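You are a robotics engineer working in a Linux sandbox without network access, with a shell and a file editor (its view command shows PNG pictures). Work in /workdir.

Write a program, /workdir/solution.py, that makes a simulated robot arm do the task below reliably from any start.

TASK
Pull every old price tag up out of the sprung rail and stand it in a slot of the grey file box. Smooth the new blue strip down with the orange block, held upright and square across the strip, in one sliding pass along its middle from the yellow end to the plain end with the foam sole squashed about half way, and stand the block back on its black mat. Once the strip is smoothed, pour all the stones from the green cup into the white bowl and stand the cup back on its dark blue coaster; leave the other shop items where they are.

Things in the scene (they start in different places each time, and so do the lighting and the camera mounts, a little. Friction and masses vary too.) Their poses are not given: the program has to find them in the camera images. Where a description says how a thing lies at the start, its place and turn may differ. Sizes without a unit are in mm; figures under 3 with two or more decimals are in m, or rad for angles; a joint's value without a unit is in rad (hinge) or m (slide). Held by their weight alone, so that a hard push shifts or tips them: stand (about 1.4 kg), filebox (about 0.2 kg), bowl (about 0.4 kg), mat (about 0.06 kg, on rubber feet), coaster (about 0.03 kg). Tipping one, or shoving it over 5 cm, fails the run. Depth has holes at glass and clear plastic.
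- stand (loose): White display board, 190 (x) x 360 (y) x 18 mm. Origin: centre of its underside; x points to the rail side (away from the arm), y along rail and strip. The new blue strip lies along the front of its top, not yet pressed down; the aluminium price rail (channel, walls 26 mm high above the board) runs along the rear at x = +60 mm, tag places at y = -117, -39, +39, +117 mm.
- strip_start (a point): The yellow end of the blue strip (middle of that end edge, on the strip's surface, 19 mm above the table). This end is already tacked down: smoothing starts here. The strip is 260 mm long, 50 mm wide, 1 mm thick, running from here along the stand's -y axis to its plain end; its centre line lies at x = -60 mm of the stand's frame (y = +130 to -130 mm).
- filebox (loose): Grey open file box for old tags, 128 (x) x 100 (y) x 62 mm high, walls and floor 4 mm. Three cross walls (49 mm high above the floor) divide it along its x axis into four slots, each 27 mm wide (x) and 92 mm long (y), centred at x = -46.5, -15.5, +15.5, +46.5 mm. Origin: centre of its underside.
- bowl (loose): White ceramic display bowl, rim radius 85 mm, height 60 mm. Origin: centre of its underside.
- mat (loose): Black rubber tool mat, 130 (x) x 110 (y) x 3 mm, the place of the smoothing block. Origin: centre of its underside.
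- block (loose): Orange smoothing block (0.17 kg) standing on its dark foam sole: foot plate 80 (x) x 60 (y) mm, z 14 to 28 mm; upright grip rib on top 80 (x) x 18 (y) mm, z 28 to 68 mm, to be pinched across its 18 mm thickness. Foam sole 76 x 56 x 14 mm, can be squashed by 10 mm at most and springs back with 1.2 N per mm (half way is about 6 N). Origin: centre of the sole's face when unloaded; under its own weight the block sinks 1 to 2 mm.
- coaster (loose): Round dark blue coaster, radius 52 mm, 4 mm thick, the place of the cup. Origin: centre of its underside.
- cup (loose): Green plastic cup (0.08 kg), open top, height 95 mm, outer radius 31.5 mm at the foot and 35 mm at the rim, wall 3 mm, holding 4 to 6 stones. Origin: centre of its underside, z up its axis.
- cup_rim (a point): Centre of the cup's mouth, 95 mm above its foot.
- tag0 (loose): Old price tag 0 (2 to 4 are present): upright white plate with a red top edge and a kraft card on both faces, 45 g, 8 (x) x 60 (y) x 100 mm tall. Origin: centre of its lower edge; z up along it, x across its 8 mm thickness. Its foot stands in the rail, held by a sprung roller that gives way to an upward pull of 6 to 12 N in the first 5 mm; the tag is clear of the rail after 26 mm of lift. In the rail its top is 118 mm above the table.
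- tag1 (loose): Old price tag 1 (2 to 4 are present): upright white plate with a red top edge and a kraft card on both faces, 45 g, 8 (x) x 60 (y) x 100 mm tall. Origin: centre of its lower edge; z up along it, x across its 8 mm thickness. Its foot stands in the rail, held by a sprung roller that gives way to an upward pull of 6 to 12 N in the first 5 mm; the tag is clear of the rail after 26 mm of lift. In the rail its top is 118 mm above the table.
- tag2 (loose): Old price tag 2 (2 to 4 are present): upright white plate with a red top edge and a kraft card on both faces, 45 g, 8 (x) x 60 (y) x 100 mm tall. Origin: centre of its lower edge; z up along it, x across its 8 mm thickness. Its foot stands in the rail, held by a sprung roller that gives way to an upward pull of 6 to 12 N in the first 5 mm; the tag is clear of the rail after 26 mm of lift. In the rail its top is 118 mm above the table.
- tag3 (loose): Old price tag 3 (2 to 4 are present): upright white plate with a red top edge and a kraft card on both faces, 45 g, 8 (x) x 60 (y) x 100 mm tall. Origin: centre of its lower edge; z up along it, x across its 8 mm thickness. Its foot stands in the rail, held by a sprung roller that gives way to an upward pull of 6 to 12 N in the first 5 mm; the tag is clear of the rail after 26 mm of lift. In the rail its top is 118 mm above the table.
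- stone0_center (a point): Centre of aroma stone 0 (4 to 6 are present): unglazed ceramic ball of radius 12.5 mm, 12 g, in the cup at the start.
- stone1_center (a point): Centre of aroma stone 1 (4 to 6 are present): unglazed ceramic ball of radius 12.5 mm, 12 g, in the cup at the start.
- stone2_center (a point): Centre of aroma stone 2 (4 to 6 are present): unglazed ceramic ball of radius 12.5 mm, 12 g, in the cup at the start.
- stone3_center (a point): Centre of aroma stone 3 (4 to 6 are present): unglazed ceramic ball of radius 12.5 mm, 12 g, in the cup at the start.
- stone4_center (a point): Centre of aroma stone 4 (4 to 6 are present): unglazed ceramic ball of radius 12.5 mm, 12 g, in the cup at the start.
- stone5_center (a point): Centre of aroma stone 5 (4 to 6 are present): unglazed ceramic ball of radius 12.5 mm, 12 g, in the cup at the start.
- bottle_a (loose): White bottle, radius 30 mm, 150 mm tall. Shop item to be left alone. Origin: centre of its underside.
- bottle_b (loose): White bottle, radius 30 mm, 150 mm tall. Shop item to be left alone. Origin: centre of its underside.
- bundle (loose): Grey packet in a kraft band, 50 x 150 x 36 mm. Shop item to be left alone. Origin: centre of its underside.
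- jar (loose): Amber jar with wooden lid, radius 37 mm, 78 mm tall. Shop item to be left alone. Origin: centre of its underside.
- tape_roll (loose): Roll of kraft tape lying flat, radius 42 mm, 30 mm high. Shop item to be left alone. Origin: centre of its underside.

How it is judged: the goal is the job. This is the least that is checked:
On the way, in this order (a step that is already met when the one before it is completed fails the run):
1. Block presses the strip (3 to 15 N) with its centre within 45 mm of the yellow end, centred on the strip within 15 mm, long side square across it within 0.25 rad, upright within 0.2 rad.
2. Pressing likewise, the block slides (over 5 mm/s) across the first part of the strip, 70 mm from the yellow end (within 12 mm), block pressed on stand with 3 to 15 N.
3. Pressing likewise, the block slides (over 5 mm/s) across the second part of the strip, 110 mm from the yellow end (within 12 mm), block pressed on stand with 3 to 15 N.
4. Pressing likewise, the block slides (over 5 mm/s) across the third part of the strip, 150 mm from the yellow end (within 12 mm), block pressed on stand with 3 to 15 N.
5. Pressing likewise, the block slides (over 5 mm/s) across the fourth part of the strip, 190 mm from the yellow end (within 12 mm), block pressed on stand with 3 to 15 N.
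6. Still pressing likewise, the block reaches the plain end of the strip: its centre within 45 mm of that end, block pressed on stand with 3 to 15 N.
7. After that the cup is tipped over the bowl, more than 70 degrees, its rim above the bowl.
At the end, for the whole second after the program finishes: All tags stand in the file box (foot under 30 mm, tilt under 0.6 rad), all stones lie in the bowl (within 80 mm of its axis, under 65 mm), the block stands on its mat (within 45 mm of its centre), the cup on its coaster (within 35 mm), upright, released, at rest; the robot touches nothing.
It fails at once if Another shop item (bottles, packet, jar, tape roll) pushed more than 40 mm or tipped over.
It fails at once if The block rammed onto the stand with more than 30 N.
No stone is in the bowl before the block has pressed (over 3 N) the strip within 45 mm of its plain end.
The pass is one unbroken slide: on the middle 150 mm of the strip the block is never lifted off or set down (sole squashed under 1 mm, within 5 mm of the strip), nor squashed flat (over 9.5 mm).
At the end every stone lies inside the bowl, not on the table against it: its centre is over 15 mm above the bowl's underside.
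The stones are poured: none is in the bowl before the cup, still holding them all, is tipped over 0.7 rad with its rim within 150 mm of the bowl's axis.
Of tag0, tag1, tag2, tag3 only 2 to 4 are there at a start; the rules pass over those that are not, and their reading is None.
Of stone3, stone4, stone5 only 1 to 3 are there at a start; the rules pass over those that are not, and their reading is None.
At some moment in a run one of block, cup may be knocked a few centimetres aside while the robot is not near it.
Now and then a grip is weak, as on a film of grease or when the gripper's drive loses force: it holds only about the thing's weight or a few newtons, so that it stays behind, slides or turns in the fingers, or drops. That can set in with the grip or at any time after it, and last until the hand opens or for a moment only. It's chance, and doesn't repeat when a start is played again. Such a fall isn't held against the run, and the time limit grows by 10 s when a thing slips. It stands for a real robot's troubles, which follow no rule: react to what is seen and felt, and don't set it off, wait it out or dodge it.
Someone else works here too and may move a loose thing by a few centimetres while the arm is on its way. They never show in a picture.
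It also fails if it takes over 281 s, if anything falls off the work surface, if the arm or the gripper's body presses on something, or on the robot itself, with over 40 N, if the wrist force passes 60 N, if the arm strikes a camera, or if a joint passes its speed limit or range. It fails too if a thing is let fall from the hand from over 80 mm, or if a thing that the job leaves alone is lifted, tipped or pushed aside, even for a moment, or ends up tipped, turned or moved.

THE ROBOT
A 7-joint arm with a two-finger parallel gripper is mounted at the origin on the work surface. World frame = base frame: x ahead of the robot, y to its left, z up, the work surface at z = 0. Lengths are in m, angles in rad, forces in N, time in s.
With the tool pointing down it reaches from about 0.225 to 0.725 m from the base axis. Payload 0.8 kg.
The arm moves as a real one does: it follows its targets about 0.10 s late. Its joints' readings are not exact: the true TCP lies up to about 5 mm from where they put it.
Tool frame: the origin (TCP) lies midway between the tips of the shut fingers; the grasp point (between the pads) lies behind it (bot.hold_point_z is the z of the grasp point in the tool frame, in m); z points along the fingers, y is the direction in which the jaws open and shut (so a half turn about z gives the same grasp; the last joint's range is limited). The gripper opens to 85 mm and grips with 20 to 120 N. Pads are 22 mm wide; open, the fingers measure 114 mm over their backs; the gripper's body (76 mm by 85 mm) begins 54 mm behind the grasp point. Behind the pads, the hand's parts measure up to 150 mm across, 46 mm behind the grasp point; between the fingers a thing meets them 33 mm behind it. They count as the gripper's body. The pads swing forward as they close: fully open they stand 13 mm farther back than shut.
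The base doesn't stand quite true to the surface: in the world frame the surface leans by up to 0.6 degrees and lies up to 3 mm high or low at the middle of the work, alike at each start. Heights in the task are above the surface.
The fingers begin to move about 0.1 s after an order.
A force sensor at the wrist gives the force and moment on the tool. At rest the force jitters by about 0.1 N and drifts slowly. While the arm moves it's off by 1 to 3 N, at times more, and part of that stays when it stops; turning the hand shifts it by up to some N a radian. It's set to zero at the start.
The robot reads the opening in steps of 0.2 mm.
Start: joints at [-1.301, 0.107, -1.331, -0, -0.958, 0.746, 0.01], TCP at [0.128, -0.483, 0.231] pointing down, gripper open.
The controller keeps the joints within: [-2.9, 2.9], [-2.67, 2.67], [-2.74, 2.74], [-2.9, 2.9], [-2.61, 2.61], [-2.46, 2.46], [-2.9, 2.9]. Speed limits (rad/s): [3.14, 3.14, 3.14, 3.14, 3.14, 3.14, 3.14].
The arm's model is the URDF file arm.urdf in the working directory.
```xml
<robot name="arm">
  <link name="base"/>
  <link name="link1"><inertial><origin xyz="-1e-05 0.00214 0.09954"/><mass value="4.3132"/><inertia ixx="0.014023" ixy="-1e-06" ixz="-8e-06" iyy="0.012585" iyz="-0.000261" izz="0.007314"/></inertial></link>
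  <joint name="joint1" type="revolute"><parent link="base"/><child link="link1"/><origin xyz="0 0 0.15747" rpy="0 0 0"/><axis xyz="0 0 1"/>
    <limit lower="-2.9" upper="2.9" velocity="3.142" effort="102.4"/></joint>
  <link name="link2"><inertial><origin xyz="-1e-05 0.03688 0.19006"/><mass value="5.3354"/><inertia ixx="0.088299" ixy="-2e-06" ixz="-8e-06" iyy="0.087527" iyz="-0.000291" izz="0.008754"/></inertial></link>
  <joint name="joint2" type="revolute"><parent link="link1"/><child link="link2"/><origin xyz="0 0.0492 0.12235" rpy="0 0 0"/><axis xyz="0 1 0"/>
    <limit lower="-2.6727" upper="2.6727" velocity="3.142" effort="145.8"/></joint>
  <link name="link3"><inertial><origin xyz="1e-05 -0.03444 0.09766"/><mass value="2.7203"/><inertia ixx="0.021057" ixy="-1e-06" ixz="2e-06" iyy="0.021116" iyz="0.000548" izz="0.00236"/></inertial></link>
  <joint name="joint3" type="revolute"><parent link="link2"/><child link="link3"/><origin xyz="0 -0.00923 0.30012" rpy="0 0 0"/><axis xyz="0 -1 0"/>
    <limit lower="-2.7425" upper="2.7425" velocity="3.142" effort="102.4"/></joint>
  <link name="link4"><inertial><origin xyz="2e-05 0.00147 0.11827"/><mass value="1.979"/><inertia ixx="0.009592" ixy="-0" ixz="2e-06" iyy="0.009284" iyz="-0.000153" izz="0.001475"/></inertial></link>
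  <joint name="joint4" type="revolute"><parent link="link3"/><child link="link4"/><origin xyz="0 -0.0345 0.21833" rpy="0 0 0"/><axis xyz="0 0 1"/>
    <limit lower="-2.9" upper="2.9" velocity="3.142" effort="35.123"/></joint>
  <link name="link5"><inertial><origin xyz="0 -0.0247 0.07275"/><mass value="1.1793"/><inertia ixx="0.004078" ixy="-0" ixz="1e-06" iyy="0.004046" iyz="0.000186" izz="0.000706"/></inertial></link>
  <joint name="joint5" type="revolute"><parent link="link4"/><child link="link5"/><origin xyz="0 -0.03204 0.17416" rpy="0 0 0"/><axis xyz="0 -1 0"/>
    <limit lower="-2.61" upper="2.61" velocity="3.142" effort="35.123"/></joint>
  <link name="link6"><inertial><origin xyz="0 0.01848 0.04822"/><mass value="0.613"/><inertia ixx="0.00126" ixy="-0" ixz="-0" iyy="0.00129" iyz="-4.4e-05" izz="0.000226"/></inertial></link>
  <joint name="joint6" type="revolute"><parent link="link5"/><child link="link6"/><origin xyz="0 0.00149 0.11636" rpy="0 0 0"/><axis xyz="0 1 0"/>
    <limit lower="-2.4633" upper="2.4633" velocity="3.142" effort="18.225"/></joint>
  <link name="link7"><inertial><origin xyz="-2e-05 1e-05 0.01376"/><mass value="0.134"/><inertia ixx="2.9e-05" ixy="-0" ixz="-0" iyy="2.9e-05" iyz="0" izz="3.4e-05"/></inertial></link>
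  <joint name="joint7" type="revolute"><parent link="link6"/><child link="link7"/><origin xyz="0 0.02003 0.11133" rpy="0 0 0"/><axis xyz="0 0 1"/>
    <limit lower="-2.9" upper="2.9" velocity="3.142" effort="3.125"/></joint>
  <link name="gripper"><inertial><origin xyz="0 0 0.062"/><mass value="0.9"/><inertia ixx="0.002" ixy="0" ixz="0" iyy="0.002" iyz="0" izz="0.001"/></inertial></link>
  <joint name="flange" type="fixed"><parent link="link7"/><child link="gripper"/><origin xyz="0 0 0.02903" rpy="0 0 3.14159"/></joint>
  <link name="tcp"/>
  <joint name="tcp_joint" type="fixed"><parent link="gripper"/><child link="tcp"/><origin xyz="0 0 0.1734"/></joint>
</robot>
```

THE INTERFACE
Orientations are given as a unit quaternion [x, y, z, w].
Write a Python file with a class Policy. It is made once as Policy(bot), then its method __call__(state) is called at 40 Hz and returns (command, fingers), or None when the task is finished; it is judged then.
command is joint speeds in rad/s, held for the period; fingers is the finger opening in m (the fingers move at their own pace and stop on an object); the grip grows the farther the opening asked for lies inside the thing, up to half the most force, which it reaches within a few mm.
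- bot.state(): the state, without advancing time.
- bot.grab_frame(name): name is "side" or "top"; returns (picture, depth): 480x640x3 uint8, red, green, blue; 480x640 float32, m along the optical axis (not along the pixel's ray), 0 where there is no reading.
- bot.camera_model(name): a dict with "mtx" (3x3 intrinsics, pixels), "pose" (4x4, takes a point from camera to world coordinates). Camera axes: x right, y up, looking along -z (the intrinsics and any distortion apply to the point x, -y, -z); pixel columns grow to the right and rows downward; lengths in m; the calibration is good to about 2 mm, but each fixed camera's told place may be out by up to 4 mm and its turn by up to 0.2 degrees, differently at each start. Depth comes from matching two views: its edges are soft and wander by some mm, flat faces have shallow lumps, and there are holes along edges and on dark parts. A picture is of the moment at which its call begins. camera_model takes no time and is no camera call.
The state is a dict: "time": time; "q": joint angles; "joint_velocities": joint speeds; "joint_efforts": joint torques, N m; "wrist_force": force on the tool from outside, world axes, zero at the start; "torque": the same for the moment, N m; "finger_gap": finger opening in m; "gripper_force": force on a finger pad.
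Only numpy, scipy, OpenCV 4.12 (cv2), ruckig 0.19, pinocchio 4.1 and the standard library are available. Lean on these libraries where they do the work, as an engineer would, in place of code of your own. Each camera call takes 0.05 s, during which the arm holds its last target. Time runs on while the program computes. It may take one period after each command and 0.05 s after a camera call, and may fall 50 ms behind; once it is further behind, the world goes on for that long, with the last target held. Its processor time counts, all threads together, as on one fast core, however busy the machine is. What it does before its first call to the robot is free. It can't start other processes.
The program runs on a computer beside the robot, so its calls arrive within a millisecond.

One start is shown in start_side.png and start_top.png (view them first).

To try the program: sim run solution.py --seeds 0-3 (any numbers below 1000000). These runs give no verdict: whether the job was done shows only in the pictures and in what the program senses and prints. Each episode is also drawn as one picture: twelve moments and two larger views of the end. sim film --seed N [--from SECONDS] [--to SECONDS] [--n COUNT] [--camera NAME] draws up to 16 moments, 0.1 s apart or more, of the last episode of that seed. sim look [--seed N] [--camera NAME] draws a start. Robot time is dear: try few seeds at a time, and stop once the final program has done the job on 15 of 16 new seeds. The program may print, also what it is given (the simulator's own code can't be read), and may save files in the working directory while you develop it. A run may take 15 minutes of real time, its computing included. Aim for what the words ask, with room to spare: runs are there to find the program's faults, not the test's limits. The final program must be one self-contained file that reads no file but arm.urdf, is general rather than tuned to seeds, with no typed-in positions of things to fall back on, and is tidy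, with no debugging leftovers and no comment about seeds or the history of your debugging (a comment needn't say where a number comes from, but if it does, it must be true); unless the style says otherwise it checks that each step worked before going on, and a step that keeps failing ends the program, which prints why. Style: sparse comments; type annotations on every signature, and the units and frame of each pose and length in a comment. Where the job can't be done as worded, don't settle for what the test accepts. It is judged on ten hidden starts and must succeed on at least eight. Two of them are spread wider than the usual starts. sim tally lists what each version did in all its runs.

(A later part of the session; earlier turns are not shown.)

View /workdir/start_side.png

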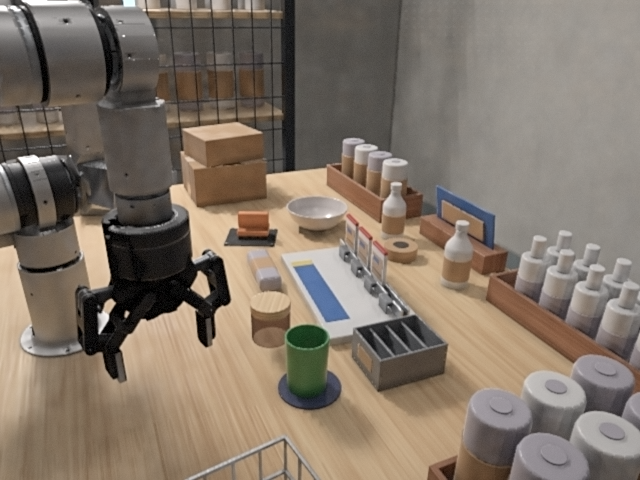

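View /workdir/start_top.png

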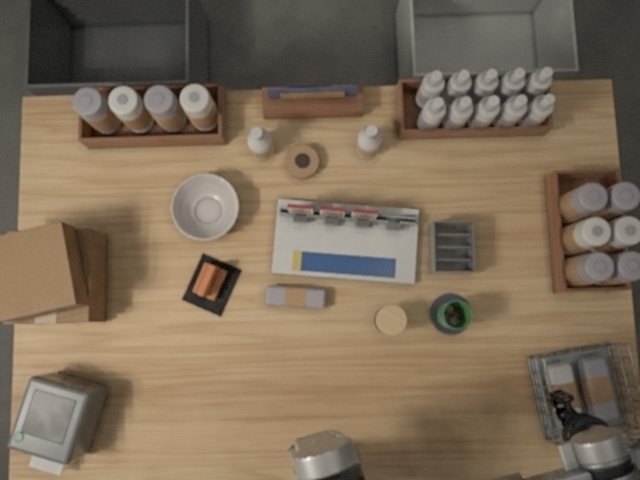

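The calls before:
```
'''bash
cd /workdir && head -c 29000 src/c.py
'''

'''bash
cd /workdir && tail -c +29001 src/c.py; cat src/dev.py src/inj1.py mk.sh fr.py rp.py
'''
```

```text


# ---------------------------------------------------------------- the job

TAG_GRIP = 0.068  # m from a tag's foot up to the TCP
BLOCK_GRIP = 0.028  # m from the block's sole up to the TCP: the fingertips rest on its foot plate
HELD_TAG = Load("tag", TAG_THICKNESS, TAG_GRIP + 0.02)
HELD_EDGES = Load("tag", TAG_WIDTH, 0.09)
HELD_BLOCK = Load("block", 0.018, BLOCK_GRIP + 0.02)
HELD_CUP = Load("cup", 0.068, 0.08)
PRESS, FOAM = 6.0, 1200.0  # N, N/m
POUR_TILT = 1.92  # rad
CUP_TURN = 0.22  # rad: the most that the cup may turn in the fingers and still be poured and stood
PAD = shift(z=-0.019)  # m, tool frame: where the pads meet the cup
BACK_OFF = shift(z=-0.08)  # m, tool frame: from a grasp of the cup to where the fingers are clear of it
BEARINGS = np.arange(16) * np.pi / 8  # rad


@dataclass
class Sighting:
    shape: Shape
    pose: Array  # m, world
    views: tuple[View, View]  # top, side


@dataclass
class Pour:
    bowl: Array  # m, world
    bearing: float  # rad, bowl frame: the way the cup is tipped
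    twist: float  # rad: the cup's turn about its own axis
    hold: Array  # m, cup frame: the TCP

    def tcp(self, tilt: float) -> Array:
        """TCP pose (m, world) with the cup tipped by tilt (rad), its lip as low over the bowl as its foot allows."""
        foot_drop = (CUP_HEIGHT + 0.015) * (np.cos(tilt) + np.hypot(np.cos(tilt), 0.1)) / 2  # m, with room to slip
        lip = self.bowl @ turn("z", self.bearing) @ shift(x=-0.022, z=BOWL_HEIGHT + 0.014 + foot_drop)
        return lip @ turn("y", tilt) @ shift(x=-CUP_RADIUS, z=-CUP_HEIGHT) @ turn("z", self.twist) @ self.hold

    def path(self, first: float, last: float) -> Path:
        """From one tilt (rad) to another."""
        return lambda share: self.tcp(first + share * (last - first))


def edge_hold(along: float, lean: float, flip: float) -> Array:
    """TCP pose (m, tag frame) on the tag's edges, along (m) from its foot, leaning (rad) from its face to its top."""
    corner = 0.011 * np.sin(lean) - 0.0046 * np.cos(lean)  # m by which the pads reach past the TCP
    return (shift(x=corner + 0.001 - TAG_THICKNESS / 2, z=along) @ turn("y", -np.pi / 2 - lean)
            @ turn("z", flip))


def cup_hold(lean: float, flip: float) -> Array:
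    """TCP pose (m, cup frame) that comes in along the cup's x axis, lean (rad) off the vertical."""
    return shift(z=CUP_HEIGHT - 0.019) @ turn("y", np.pi - lean) @ turn("z", flip) @ np.linalg.inv(PAD)


class Job:
    def __init__(self, robot: Robot) -> None:
        self.robot = robot
        self.known: dict[str, Array] = {}  # m, world: where each thing was last seen
        self.tag_count = 0
        self.tags_seated = 0
        self.fill_way = np.zeros(3)  # world: the box's x axis, pointing the way in which its slots are filled
        self.hold = np.eye(4)  # m, the held thing's frame: the TCP
        self.smoothed = False
        self.poured = False

    def run(self) -> Steps:
        yield from self.robot.wake()
        yield from self.persist("surveying the table", self.survey, 3)
        while (yield from self.persist("filing the tags", self.file_next_tag, 6)):
            pass
        yield from self.persist("smoothing the strip", self.smooth_strip, 6)
        yield from self.persist("pouring the stones", self.pour_stones, 6)
        yield from self.persist("tidying up", self.tidy, 4)
        print("Done: the tags are filed, the strip is smoothed and the stones are poured.")

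    def persist(self, what: str, step: Callable[[], Steps], tries: int) -> Steps:
        """Run a step, which picks up from whatever is in the hand, until it ends without a setback."""
        for attempt in range(tries):
            try:
                if attempt:
                    yield from self.robot.back_out()
                return (yield from step())
            except Setback as setback:
                print(f"{self.robot.state['time']:.1f} s, {what}: {setback}.")
        raise Failure(f"{what} went wrong {tries} times running, for the reasons above")

    # ---- looking

    def survey(self) -> Steps:
        view = yield from self.robot.look()
        for shape in (STAND, BOX, BOWL, BLOCK, CUP):
            if self.spot(view, shape) is None:
                raise Setback(f"the {shape.name} is not to be seen")
        self.known[MAT.name], self.known[COASTER.name] = self.known[BLOCK.name], self.known[CUP.name]
        self.tag_count = len(view.rail_tags(self.known[STAND.name]))
        self.fill_way = -self.known[BOX.name][:3, 3]

    def spot(self, view: View, shape: Shape) -> Optional[Array]:
        """Pose (m, world) of the shape in the view, which is also remembered."""
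        if shape is STAND:
            pose = view.locate_stand(self.known.get(shape.name))
        else:
            pose = view.locate(shape, None if shape is BLOCK or shape is CUP else self.known.get(shape.name))
        if pose is not None:
            self.known[shape.name] = pose
        return pose

    def find(self, shape: Shape) -> Steps:
        """A fresh Sighting of the shape, for which the arm makes way."""
        robot = self.robot
        for margin in (0.01, 0.04, 0.1):  # m
            around = np.r_[shape.hull, shape.hull * (1 + margin / shape.reach), np.zeros((1, 3))]
            yield from robot.uncover(apply(self.known[shape.name], around))
            view = yield from robot.look()
            pose = self.spot(view, shape)
            if pose is not None and not robot.hides(robot.q, apply(pose, shape.hull)):
                return Sighting(shape, pose, (view, robot.side.look(1)))
        raise Setback(f"the {shape.name} is not to be seen standing upright")

    def confirm(self, seen: Sighting) -> Steps:
        """Check that the thing has not been moved since it was sighted."""
        yield from self.robot.wait(0.1)
        if any(old.camera.look(1).has_moved(old, seen.shape, seen.pose) for old in seen.views):
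            raise Setback(f"the {seen.shape.name} has been moved")

    # ---- tags

    def file_next_tag(self) -> Steps:
        """File one tag; False if they are all in the box already."""
        if self.robot.load is None:
            stand = yield from self.find(STAND)
            tags = stand.views[0].rail_tags(stand.pose)
            if tags:
                yield from self.pull_tag(stand, min(tags, key=lambda tag: apart(tag, self.known[BOX.name])))
            elif not (yield from self.fetch_stray_tag()):
                return False
        yield from self.seat_tag()
        return True

    def pull_tag(self, stand: Sighting, tag: Array) -> Steps:
        """Pull the tag at this pose (m, world) clear of the rail."""
        robot = self.robot
        self.hold = shift(z=TAG_GRIP) @ turn("z", np.pi / 2) @ DOWN
        grasp = robot.either_way(tag @ self.hold)
        robot.fingers = 0.036
        yield from robot.travel(grasp @ shift(z=-0.05))
        yield from self.confirm(stand)
        if (yield from robot.touch(grasp, 0.08, 6.0)):
            raise Setback("the fingers met something on the way down to the tag")
        yield from self.confirm(stand)
        given = yield from robot.centre(0.026, 0.0)
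        if np.allclose(tag[:3, 2], stand.pose[:3, 2]):  # a leaning tag is loose and tells nothing
            robot.correct(-given)
        yield from robot.grip(HELD_TAG)
        yield from robot.lift_off(0.015, 0.025)
        yield from robot.lift(0.03, 0.08)
        yield from robot.wait(0.15)

    def seat_tag(self) -> Steps:
        """Stand the held tag in the next slot, leaning on the side away from the slots still to be filled."""
        robot = self.robot
        box = yield from self.find(BOX)
        frame = box.pose if box.pose[:3, 0] @ self.fill_way > 0 else box.pose @ HALF_TURN
        self.fill_way = frame[:3, 0]
        filed = max(self.tags_seated, box.views[0].filed_tags(frame))
        slot = frame @ shift(x=SLOTS[min(filed, len(SLOTS) - 1)], z=BOX_FLOOR)
        seat = robot.either_way(slot @ self.hold) if robot.load is HELD_TAG else slot @ self.hold
        yield from robot.travel(shift(z=0.1) @ seat)
        yield from self.confirm(box)
        for aside in (0.0, 0.006, -0.006, None):  # m across the slot
            if aside is None:
                raise Setback("the tag does not go down into its slot")
            place = shift(*(aside * self.fill_way)) @ seat
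            yield from robot.line(shift(z=robot.pose[2, 3] - place[2, 3]) @ place, 0.05)
            if not (yield from robot.touch(shift(z=0.012) @ place, 0.05, 3.0)):
                yield from robot.touch(shift(z=-0.012) @ place, 0.015, 2.0)
            if robot.pose[2, 3] < place[2, 3] + 0.034:  # lower than its foot could be on a wall's top
                break
            yield from robot.lift(0.015, 0.08)
        print("seat", robot.actual[:3, 3] - seat[:3, 3], robot.arm.bias, filed)
        yield from robot.lift(0.001)
        yield from robot.open(0.014 if robot.load is HELD_TAG else 0.072)
        self.tags_seated = filed + 1
        yield from robot.line(shift(*(-0.012 * self.fill_way)) @ robot.pose, 0.04)
        yield from robot.lift(0.06, 0.12)

    def fetch_stray_tag(self) -> Steps:
        """Pick up a tag that has fallen, by its edges; False if none is missing from the box."""
        robot = self.robot
        box = yield from self.find(BOX)
        filed = box.views[0].filed_tags(box.pose)
        print("filed", filed, "of", self.tag_count)
        tag = None if filed >= self.tag_count else (yield from self.find_lying_tag())
        if tag is None:
            if max(filed, self.tags_seated) < self.tag_count:
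                raise Setback("a tag is missing")
            return False
        self.tags_seated = filed
        hold = self.standing_hold(tag, box.pose)
        if hold is None:
            yield from self.turn_lying_tag(tag, box.pose)
            raise Setback("the fallen tag had to be turned round first")
        self.hold = hold
        yield from self.grip_edges(tag, hold)
        return True

    def find_lying_tag(self) -> Steps:
        """Pose (m, world) of a fallen tag, looked for round the stand and the box; None if none is seen."""
        robot = self.robot
        ring = np.r_[circle(0.08, 0.0), circle(0.16, 0.0)]
        for name, size in (("tag", 0.6), (BOX.name, 1.0), (STAND.name, 1.5)):
            if name in self.known:
                yield from robot.uncover(apply(self.known[name], size * ring))
            tag = (yield from robot.look()).lying_tag()
            if tag is not None:
                yield from robot.uncover(apply(tag @ shift(z=TAG_HEIGHT / 2) @ turn("y", np.pi / 2), ring / 2))
                return (yield from robot.look()).lying_tag()
        return None

    def can_grip_edges(self, tag: Array, hold: Array) -> bool:
        """Whether the open hand can come down on a lying tag (m, world) to a hold (m, tag frame)."""
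        robot = self.robot
        tips = apply(tag, np.array([[0.0, y, hold[2, 3]] for y in (-0.049, 0.049)]))
        above = tag @ shift(x=0.03) @ hold
        return (all(robot.relief.highest(tip[None], 0.01) < tip[2] + 0.01 for tip in tips)
                and robot.strain([tag @ shift(x=0.02) @ hold]) < 2.0
                and robot.route(robot.q, above, None) is not None)

    def standing_hold(self, tag: Array, box: Array) -> Optional[Array]:
        """A hold (m, tag frame) on a lying tag (m, world) by which it can be stood in the box (m, world)."""
        slot = box @ (np.eye(4) if box[:3, 0] @ self.fill_way > 0 else HALF_TURN) @ shift(z=0.03)
        holds = [edge_hold(0.08, lean, flip) for lean in (0.75, 0.55) for flip in (0.0, np.pi)]
        return next((hold for hold in holds
                     if self.robot.strain([slot @ hold]) < 2.0 and self.can_grip_edges(tag, hold)), None)

    def turn_lying_tag(self, tag: Array, box: Array) -> Steps:
        """Lay a fallen tag (m, world) on a free spot, turned so that it can be stood in the box (m, world)."""
        robot = self.robot
        spots = [robot.top.on_table(radius * np.cos(angle), radius * np.sin(angle), angle)
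                 for radius in (0.36, 0.44, 0.52, 0.6) for angle in np.linspace(-0.9, 0.9, 19)]
        spots = [spot for spot in spots if robot.relief.highest(spot[None, :3, 3], 0.075) < spot[2, 3] + 0.014]
        flat = turn("y", -np.pi / 2) @ shift(TAG_THICKNESS / 2, 0.0, -TAG_HEIGHT / 2)  # its top towards the arm
        places = (spot @ turn("z", yaw) @ flat for spot in sorted(spots, key=lambda spot: apart(spot, box))
                  for yaw in (0.0, 0.8, -0.8))
        holds = [edge_hold(along, 0.0, flip) for along in (0.055, 0.04, 0.07, 0.085, 0.028) for flip in (0.0, np.pi)]
        holds = [hold for hold in holds if self.can_grip_edges(tag, hold)]
        plans = ((place, hold) for place in places if self.standing_hold(place, box) is not None
                 for hold in holds if self.can_grip_edges(place, hold))
        place, hold = next(plans, (None, None)) if holds else (None, None)
        if place is None:
            raise Setback("there is no room to take the fallen tag")
        yield from self.grip_edges(tag, hold)
        try:
            yield from robot.travel(shift(z=0.03) @ place @ hold)
            yield from self.set_down(place @ hold)
            yield from robot.lift(0.002)
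        except Setback:
            if robot.load is not None:
                raise Failure("the fallen tag cannot be laid down again")
            raise
        yield from robot.open(0.075)
        self.known["tag"] = place @ np.linalg.inv(flat)

    def grip_edges(self, tag: Array, hold: Array) -> Steps:
        """Take a lying tag (m, world) at hold (m, tag frame), feeling for what it lies on."""
        robot = self.robot
        grasp, normal = tag @ hold, tag[:3, 0]
        robot.fingers = 0.078
        yield from robot.travel(shift(*(0.03 * normal)) @ grasp)
        advance = 0.0055 * -(grasp[:3, 2] @ normal)  # m: how much lower the pads get as they close
        if (yield from robot.touch(shift(*(-(advance + 0.014) * normal)) @ grasp, 0.02, 2.0)):
            grasp = shift(*((advance + 0.001) * normal)) @ robot.pose
        yield from robot.line(grasp, 0.03)
        yield from robot.grip(HELD_EDGES)
        yield from robot.lift_off(0.04, 0.08)

    # ---- strip

    def smooth_strip(self) -> Steps:
        if not self.smoothed:
            if self.robot.load is None:
                yield from self.take_block()
            yield from self.make_pass()
        yield from self.return_block()

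    def take_block(self) -> Steps:
        robot = self.robot
        block = yield from self.find(BLOCK)
        grasp = robot.either_way(block.pose @ shift(z=MAT_TOP + BLOCK_GRIP) @ DOWN)
        robot.fingers = 0.05
        yield from robot.travel(grasp @ shift(z=-0.055))
        yield from self.confirm(block)
        if (yield from robot.touch(grasp @ shift(z=-0.014), 0.06, 4.0)):
            raise Setback("the fingers met something on the way down to the block")
        yield from self.confirm(block)
        robot.correct(-(yield from robot.centre(0.044, 0.019)))
        plate = yield from self.grip_block(grasp)
        print("block touch", grasp[2, 3] - plate, robot.arm.bias)
        if not self.smoothed:
            robot.correct((grasp[2, 3] - 0.003 - plate) * UP)  # the sole gives 3 mm under the block and the touch
        robot.relief.erase(block.pose, BLOCK.reach)
        yield from robot.lift_off(0.045, 0.08)

    def grip_block(self, grasp: Array) -> Steps:
        """Feel for the foot plate near this TCP pose (m, world) and grip there; returns the TCP's z (m)."""
        robot = self.robot
        yield from robot.open(0.028)
        if not (yield from robot.touch(grasp @ shift(z=0.016), 0.015, 1.5)):
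            raise Setback("the fingertips did not find the block's foot plate")
        yield from robot.grip(HELD_BLOCK)
        return robot.pose[2, 3]

    def make_pass(self) -> Steps:
        robot = self.robot
        stand = yield from self.find(STAND)
        start, end = (stand.pose @ shift(STRIP_X, y, STRIP_Z + BLOCK_GRIP) @ DOWN
                      for y in (STRIP_HALF - 0.01, 0.006 - STRIP_HALF))
        way, normal = end[:3, 3] - start[:3, 3], stand.pose[:3, 2]
        start = robot.either_way(start, end)
        yield from robot.travel(start @ shift(z=-0.04))
        yield from self.confirm(stand)
        yield from self.set_down(start)
        if robot.faltered or robot.pose[2, 3] > start[2, 3] + 0.004:  # it has slid down in the fingers
            print("reseat")
            yield from self.grip_block(start)
        yield from robot.lift_off(0.009, 0.05)
        yield from robot.wait(0.25)
        zero = yield from robot.feel(0.3)
        if not (yield from robot.touch(start @ shift(z=0.02), 0.015, PRESS - 1.5)):
            raise Setback("the block did not meet the strip")
        for _ in range(3):
            yield from robot.wait(0.2)
            press = ((yield from robot.feel()) - zero) @ normal
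            yield from robot.line(robot.pose @ shift(z=np.clip((PRESS - press) / FOAM, -0.004, 0.004)))
        print("press", press, (np.linalg.inv(start) @ robot.actual)[:3, 3], robot.state["time"])
        yield from self.slide(way, normal, zero)
        self.smoothed = True
        yield from robot.lift_off(0.045, 0.08)

    def slide(self, way: Array, normal: Array, zero: Array) -> Steps:
        """Slide along way (m, world), trimming the depth by the force along normal over zero (N, world)."""
        robot = self.robot
        start, length = robot.pose, float(np.linalg.norm(way))
        press, trim, presses = PRESS, 0.0, []  # N, m
        for share in [*timing(0.05 / length, 0.2 / length), *[1.0] * 12]:
            press += 0.1 * ((robot.force - zero) @ normal - press)
            excess = press - np.clip(press, PRESS - 0.5, PRESS + 0.5)
            limit = 0.002 if abs(excess) < 1.5 else 0.02  # m: small while the sensor's error could explain it
            if abs(trim) < limit or trim * excess < 0:
                trim += excess / FOAM * DT
            presses.append(press)
            yield from robot.step_to(shift(*(share * way + trim * normal)) @ start)
            if not 1.0 < press < 15.0:
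                raise Failure(f"the pass was broken, the block pressing with {press:.1f} N")
        print("pass", min(presses), max(presses), trim)

    def return_block(self) -> Steps:
        """See the block stand on its mat, carrying it there if it does not."""
        robot = self.robot
        if robot.load is None:
            if (yield from self.stands_on(BLOCK, MAT, 0.028)):
                return
            yield from self.take_block()
        mat = yield from self.find(MAT)
        seat = robot.either_way(mat.pose @ shift(z=MAT_TOP + BLOCK_GRIP) @ DOWN)
        yield from robot.travel(seat @ shift(z=-0.04))
        yield from self.confirm(mat)
        yield from self.set_down(seat)
        yield from robot.open(0.045)
        left = robot.actual
        self.known[BLOCK.name] = mat.pose
        yield from robot.lift(0.07)
        if not (yield from self.stands_on(BLOCK, MAT, 0.028)):
            raise Setback("the block is not on its mat")
        error = (self.known[BLOCK.name] - left)[:3, 3] @ left[:3, 1]  # m: the jaws had centred the block
        print("block left", error)
        robot.correct(error * left[:3, 1])

    def set_down(self, seat: Array) -> Steps:
        """Lower the load until it is felt to stand, at about this TCP pose (m, world)."""
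        robot = self.robot
        if not ((yield from robot.touch(shift(z=0.012) @ seat, 0.04, 3.0))
                or (yield from robot.touch(shift(z=-0.018) @ seat, 0.015, 2.0))):
            raise Setback(f"the {robot.load.name} met no support")
        print("set down", robot.actual[:3, 3] - seat[:3, 3])

    def stands_on(self, thing: Shape, base: Shape, within: float) -> Steps:
        """Whether the thing is seen within a distance (m) of the middle of its base."""
        seen = yield from self.find(thing)
        self.spot(seen.views[0], base)
        return apart(seen.pose, self.known[base.name]) < within

    # ---- stones

    def pour_stones(self) -> Steps:
        robot = self.robot
        if robot.load is not None and not self.poured and (yield from self.cup_has_turned()):
            yield from self.return_cup()
        if not self.poured:
            if robot.load is None:
                yield from self.take_cup()
            yield from self.pour()
        yield from self.return_cup()
        cup = yield from self.find(CUP)
        print("cup left", (cup.pose - self.left)[:3, 3] @ self.left[:3, 1], self.left[:2, 1], apart(cup.pose, self.known["coaster"]))
        if cup.views[0].stones_in(cup.pose):
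            self.poured = False
            raise Setback("there are stones left in the cup")

    def plan_pour(self, q: Array, bowl: Array, hold: Array) -> Optional[Pour]:
        """The easiest Pour over the bowl (m, world) from q, the TCP being at hold (m, cup frame)."""
        robot = self.robot
        pours = [Pour(bowl, bearing, twist, hold) for bearing in BEARINGS for twist in (-0.5, 0.0, 0.5)]
        for pour in ranked(pours, lambda pour: robot.strain([pour.tcp(POUR_TILT), pour.tcp(0.0)]))[:8]:
            if robot.workable(q, HELD_CUP, [pour.path(0.0, POUR_TILT), pour.path(POUR_TILT, 0.0)]) is not None:
                return pour
        return None

    def plan_cup_grasp(self, cup: Array) -> tuple[Array, Array]:
        """A grasp from which the cup (m, world) can be poured: TCP pose (m, world), and in the cup's frame."""
        robot = self.robot
        for lean in (0.96, 1.15, 0.8):  # rad
            holds = [cup_hold(lean, flip) for flip in (0.0, np.pi)]
            grasps = [(cup @ turn("z", bearing) @ hold, hold) for bearing in BEARINGS for hold in holds]
            for grasp, hold in ranked(grasps, lambda option: robot.strain([option[0], option[0] @ BACK_OFF]))[:6]:
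                q = robot.workable(robot.q, None, [straight(grasp @ BACK_OFF, grasp)])
                if q is not None and (self.poured or self.plan_pour(q, self.known[BOWL.name], hold)):
                    return grasp, hold
        raise Setback("there is no room to take the cup and pour from it")

    def take_cup(self) -> Steps:
        robot = self.robot
        cup = yield from self.find(CUP)
        robot.relief.erase(cup.pose, CUP_RADIUS + 0.025)
        grasp, self.hold = self.plan_cup_grasp(cup.pose @ shift(z=COASTER_TOP))
        robot.fingers = 0.085
        yield from robot.travel(grasp @ BACK_OFF)
        yield from self.confirm(cup)
        if (yield from robot.touch(grasp, 0.06, 4.0)) and apart(robot.pose, grasp) > 0.006:
            raise Setback("the fingers met something on the way to the cup")
        yield from robot.grip(HELD_CUP)
        start = robot.pose
        _, before = self.read_slip()
        yield from robot.lift_off(0.035, 0.08)
        yield from robot.wait(0.15)
        angle, after = self.read_slip()
        print("lift slip", angle, after - before)
        if abs(angle) > CUP_TURN or after < before - 0.012:
            yield from robot.put_back(start)
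            raise Setback("the cup slipped as it was lifted")

    def read_slip(self) -> tuple[float, float]:
        """The held cup's turn (rad) and slide (m) away from the hold, as the cameras see it."""
        robot = self.robot
        tcp, views = robot.actual, [robot.top.look(1), robot.side.look(1)]
        return cup_slip(views, tcp @ np.linalg.inv(self.hold), tcp @ PAD)

    def cup_has_turned(self) -> Steps:
        """Whether the cup has turned in the fingers; if so the hold is brought up to date."""
        yield from self.robot.wait(0.15)
        angle, _ = self.read_slip()
        print("turn", round(angle, 3))
        if abs(angle) < CUP_TURN:
            return False
        self.hold = self.hold @ PAD @ turn("y", -angle) @ np.linalg.inv(PAD)
        return True

    def pour(self) -> Steps:
        robot = self.robot
        bowl = yield from self.find(BOWL)
        pour = self.plan_pour(robot.q, bowl.pose, self.hold)
        if pour is None:
            yield from self.return_cup()
            raise Setback("the cup cannot be poured as it is held")
        yield from robot.travel(pour.tcp(0.0))
        yield from self.confirm(bowl)
        for first, last, spin in ((0.0, 0.7, 0.8), (0.7, POUR_TILT, 0.3)):  # rad, rad, rad/s
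            yield from robot.follow(pour.path(first, last), spin=spin)
            yield from robot.wait(1.0 if last == POUR_TILT else 0.0)
            if (yield from self.cup_has_turned()):
                yield from self.return_cup()
                raise Setback("the cup turned in the fingers")
        self.poured = True
        yield from robot.follow(pour.path(POUR_TILT, 0.0), spin=1.0)

    def return_cup(self) -> Steps:
        """See the cup stand on its coaster, carrying it there if it does not."""
        robot = self.robot
        if robot.load is None:
            if (yield from self.stands_on(CUP, COASTER, 0.02)):
                return
            yield from self.take_cup()
        coaster = yield from self.find(COASTER)
        robot.relief.erase(coaster.pose, CUP_RADIUS + 0.025)
        for _ in range(3):
            seat = self.plan_cup_seat(coaster.pose)
            yield from robot.travel(shift(z=0.035) @ seat)
            if not (yield from self.cup_has_turned()):
                break
        yield from self.confirm(coaster)
        yield from self.set_down(seat)
        yield from robot.open(0.085)
        self.left = robot.actual @ PAD
        self.known[CUP.name] = coaster.pose
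        yield from robot.line(robot.pose @ BACK_OFF, 0.12)

    def plan_cup_seat(self, coaster: Array) -> Array:
        """TCP pose (m, world) that stands the held cup on the coaster (m, world)."""
        robot = self.robot
        seats = [coaster @ shift(z=COASTER_TOP) @ turn("z", bearing) @ self.hold for bearing in BEARINGS]
        for seat in ranked(seats, lambda seat: robot.strain([seat, seat @ BACK_OFF])):
            paths = [straight(shift(z=0.035) @ seat, seat), straight(seat, seat @ BACK_OFF)]
            if robot.workable(robot.q, robot.load, paths) is not None:
                return seat
        raise Setback("there is no room to stand the cup on its coaster")

    # ---- the end

    def tidy(self) -> Steps:
        """Put back the block or the cup if it has been knocked since, and see both in their places."""
        if self.robot.load is not HELD_CUP:
            yield from self.return_block()
        yield from self.return_cup()
        if not (yield from self.stands_on(CUP, COASTER, 0.02)):
            raise Setback("the cup is not on its coaster")


class Policy:
    def __init__(self, bot: Any) -> None:
        self.robot = Robot(bot)
        self.steps = Job(self.robot).run()

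    def __call__(self, state: dict[str, Any]) -> Optional[Command]:
        self.robot.state = state
        try:
            return next(self.steps)
        except StopIteration:
            return None
        except Failure as failure:
            print(f"Stopped: {failure}.")
            return None
```

```text


import pickle, time as _t, traceback, os
np.set_printoptions(precision=4, suppress=True, linewidth=170)
_P = Policy
INJ = None
class _Bot:
    def __init__(s, bot): s.b = bot; s.frames = []; s.ct = 0
    def state(s): return s.b.state()
    def camera_model(s, n): return s.b.camera_model(n)
    def grab_frame(s, n):
        t = _t.time(); f = s.b.grab_frame(n); s.ct += _t.time() - t; st = s.b.state(); s.frames.append((st['time'], n, st['q'], f)); return f
class Policy(_P):
    def __init__(s, bot):
        s.b = _Bot(bot); s.log = []; s.t0 = _t.time(); super().__init__(s.b)
    def __call__(s, st):
        try: r = super().__call__(st)
        except Exception:
            traceback.print_exc(); print(traceback.format_exc()); r = None
        g = s.steps; names = []
        while g is not None and getattr(g, 'gi_frame', None) is not None:
            names.append(g.gi_code.co_name); g = g.gi_yieldfrom
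        if r is not None and INJ: r = INJ(s, st, r, names)
        s.log.append((st, s.robot.q.copy(), s.robot.fingers, s.robot.arm.bias.copy(), names))
        if r is None:
            name = f'logs/{s.t0:.0f}_{os.getpid()}'
            pickle.dump(dict(log=s.log, top_m=s.b.camera_model('top'), side_m=s.b.camera_model('side')), open(name + '.pk', 'wb'))
            for k in range(0, len(s.b.frames), 25):
                pickle.dump(s.b.frames[k:k + 25], open(f'{name}.f{k:03d}', 'wb'))
            print('log', name, len(s.b.frames), 'frames', round(s.b.ct), 'of', round(_t.time() - s.t0), 's real')
        return r

_S = dict(n=0, t0=None, until=-1)
def INJ(s, st, r, names):
    t = st['time']
    if 'take_block' in names: return None
    if 'pull_tag' in names: _S['t0'] = None
    if names[2:5] == ['file_next_tag', 'seat_tag', 'travel'] and _S['t0'] is None:
        _S['t0'] = t + ([1.7, 1.25, 0.5]+[99]*20)[_S['n']]; _S['n'] += 1
    if _S['t0'] and _S['t0'] < t < _S['t0'] + 0.25 and s.robot.load is not None:
        return r[0], 0.0095
    return r
cat src/a.py src/b.py src/c.py > solution.py; cat solution.py src/dev.py > dev.py
for f in src/inj*.py; do cat dev.py $f > dev_$(basename $f); done
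from lg import *
def frames(k):
    return sum([pickle.load(open(f,'rb')) for f in sorted(glob.glob(f'logs/*{k}*.f*'))],[])
class Bot:
    def __init__(s,d,F): s.d=d;s.F=F;s.seek(0)
    def seek(s,t): s.it={n:[f for f in s.F if f[1]==n and f[0]>=t] for n in('top','side')}
    def state(s): return s.d['log'][0][0]
    def camera_model(s,n): return s.d[n+'_m']
    def grab_frame(s,n): f=s.it[n].pop(0);s.q=f[2];s.t=f[0];return f[3]
def setup(k):
    b=Bot(L(k),frames(k));return b,Robot(b)
def crop(im,cam,p,h=60,f=4):
    u,v=cam.project(np.array([p],float))[0].astype(int)
    im=cv2.copyMakeBorder(im,h,h,h,h,0);return cv2.resize(im[v:v+2*h,u:u+2*h,::-1],None,fx=f,fy=f,interpolation=cv2.INTER_CUBIC)
from fr import *
import io,contextlib
def replay(k,until):
    d=L(k);b=Bot(d,frames(k));p=Policy(b);job=p.steps.gi_frame.f_locals['self']
    with contextlib.redirect_stdout(io.StringIO()):
        for st,q,*_ in d['log']:
            if st['time']>until: break
            if p(st) is None: break
    return p,job,b
def relief_png(r,fn='m.png',pts=None):
    h=cv2.applyColorMap(np.clip(r.relief.top/.3*255,0,255).astype('u1'),cv2.COLORMAP_TURBO)[::-1,::-1]
    cv2.imwrite(fn,cv2.resize(h,None,fx=5,fy=5,interpolation=cv2.INTER_NEAREST))
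```

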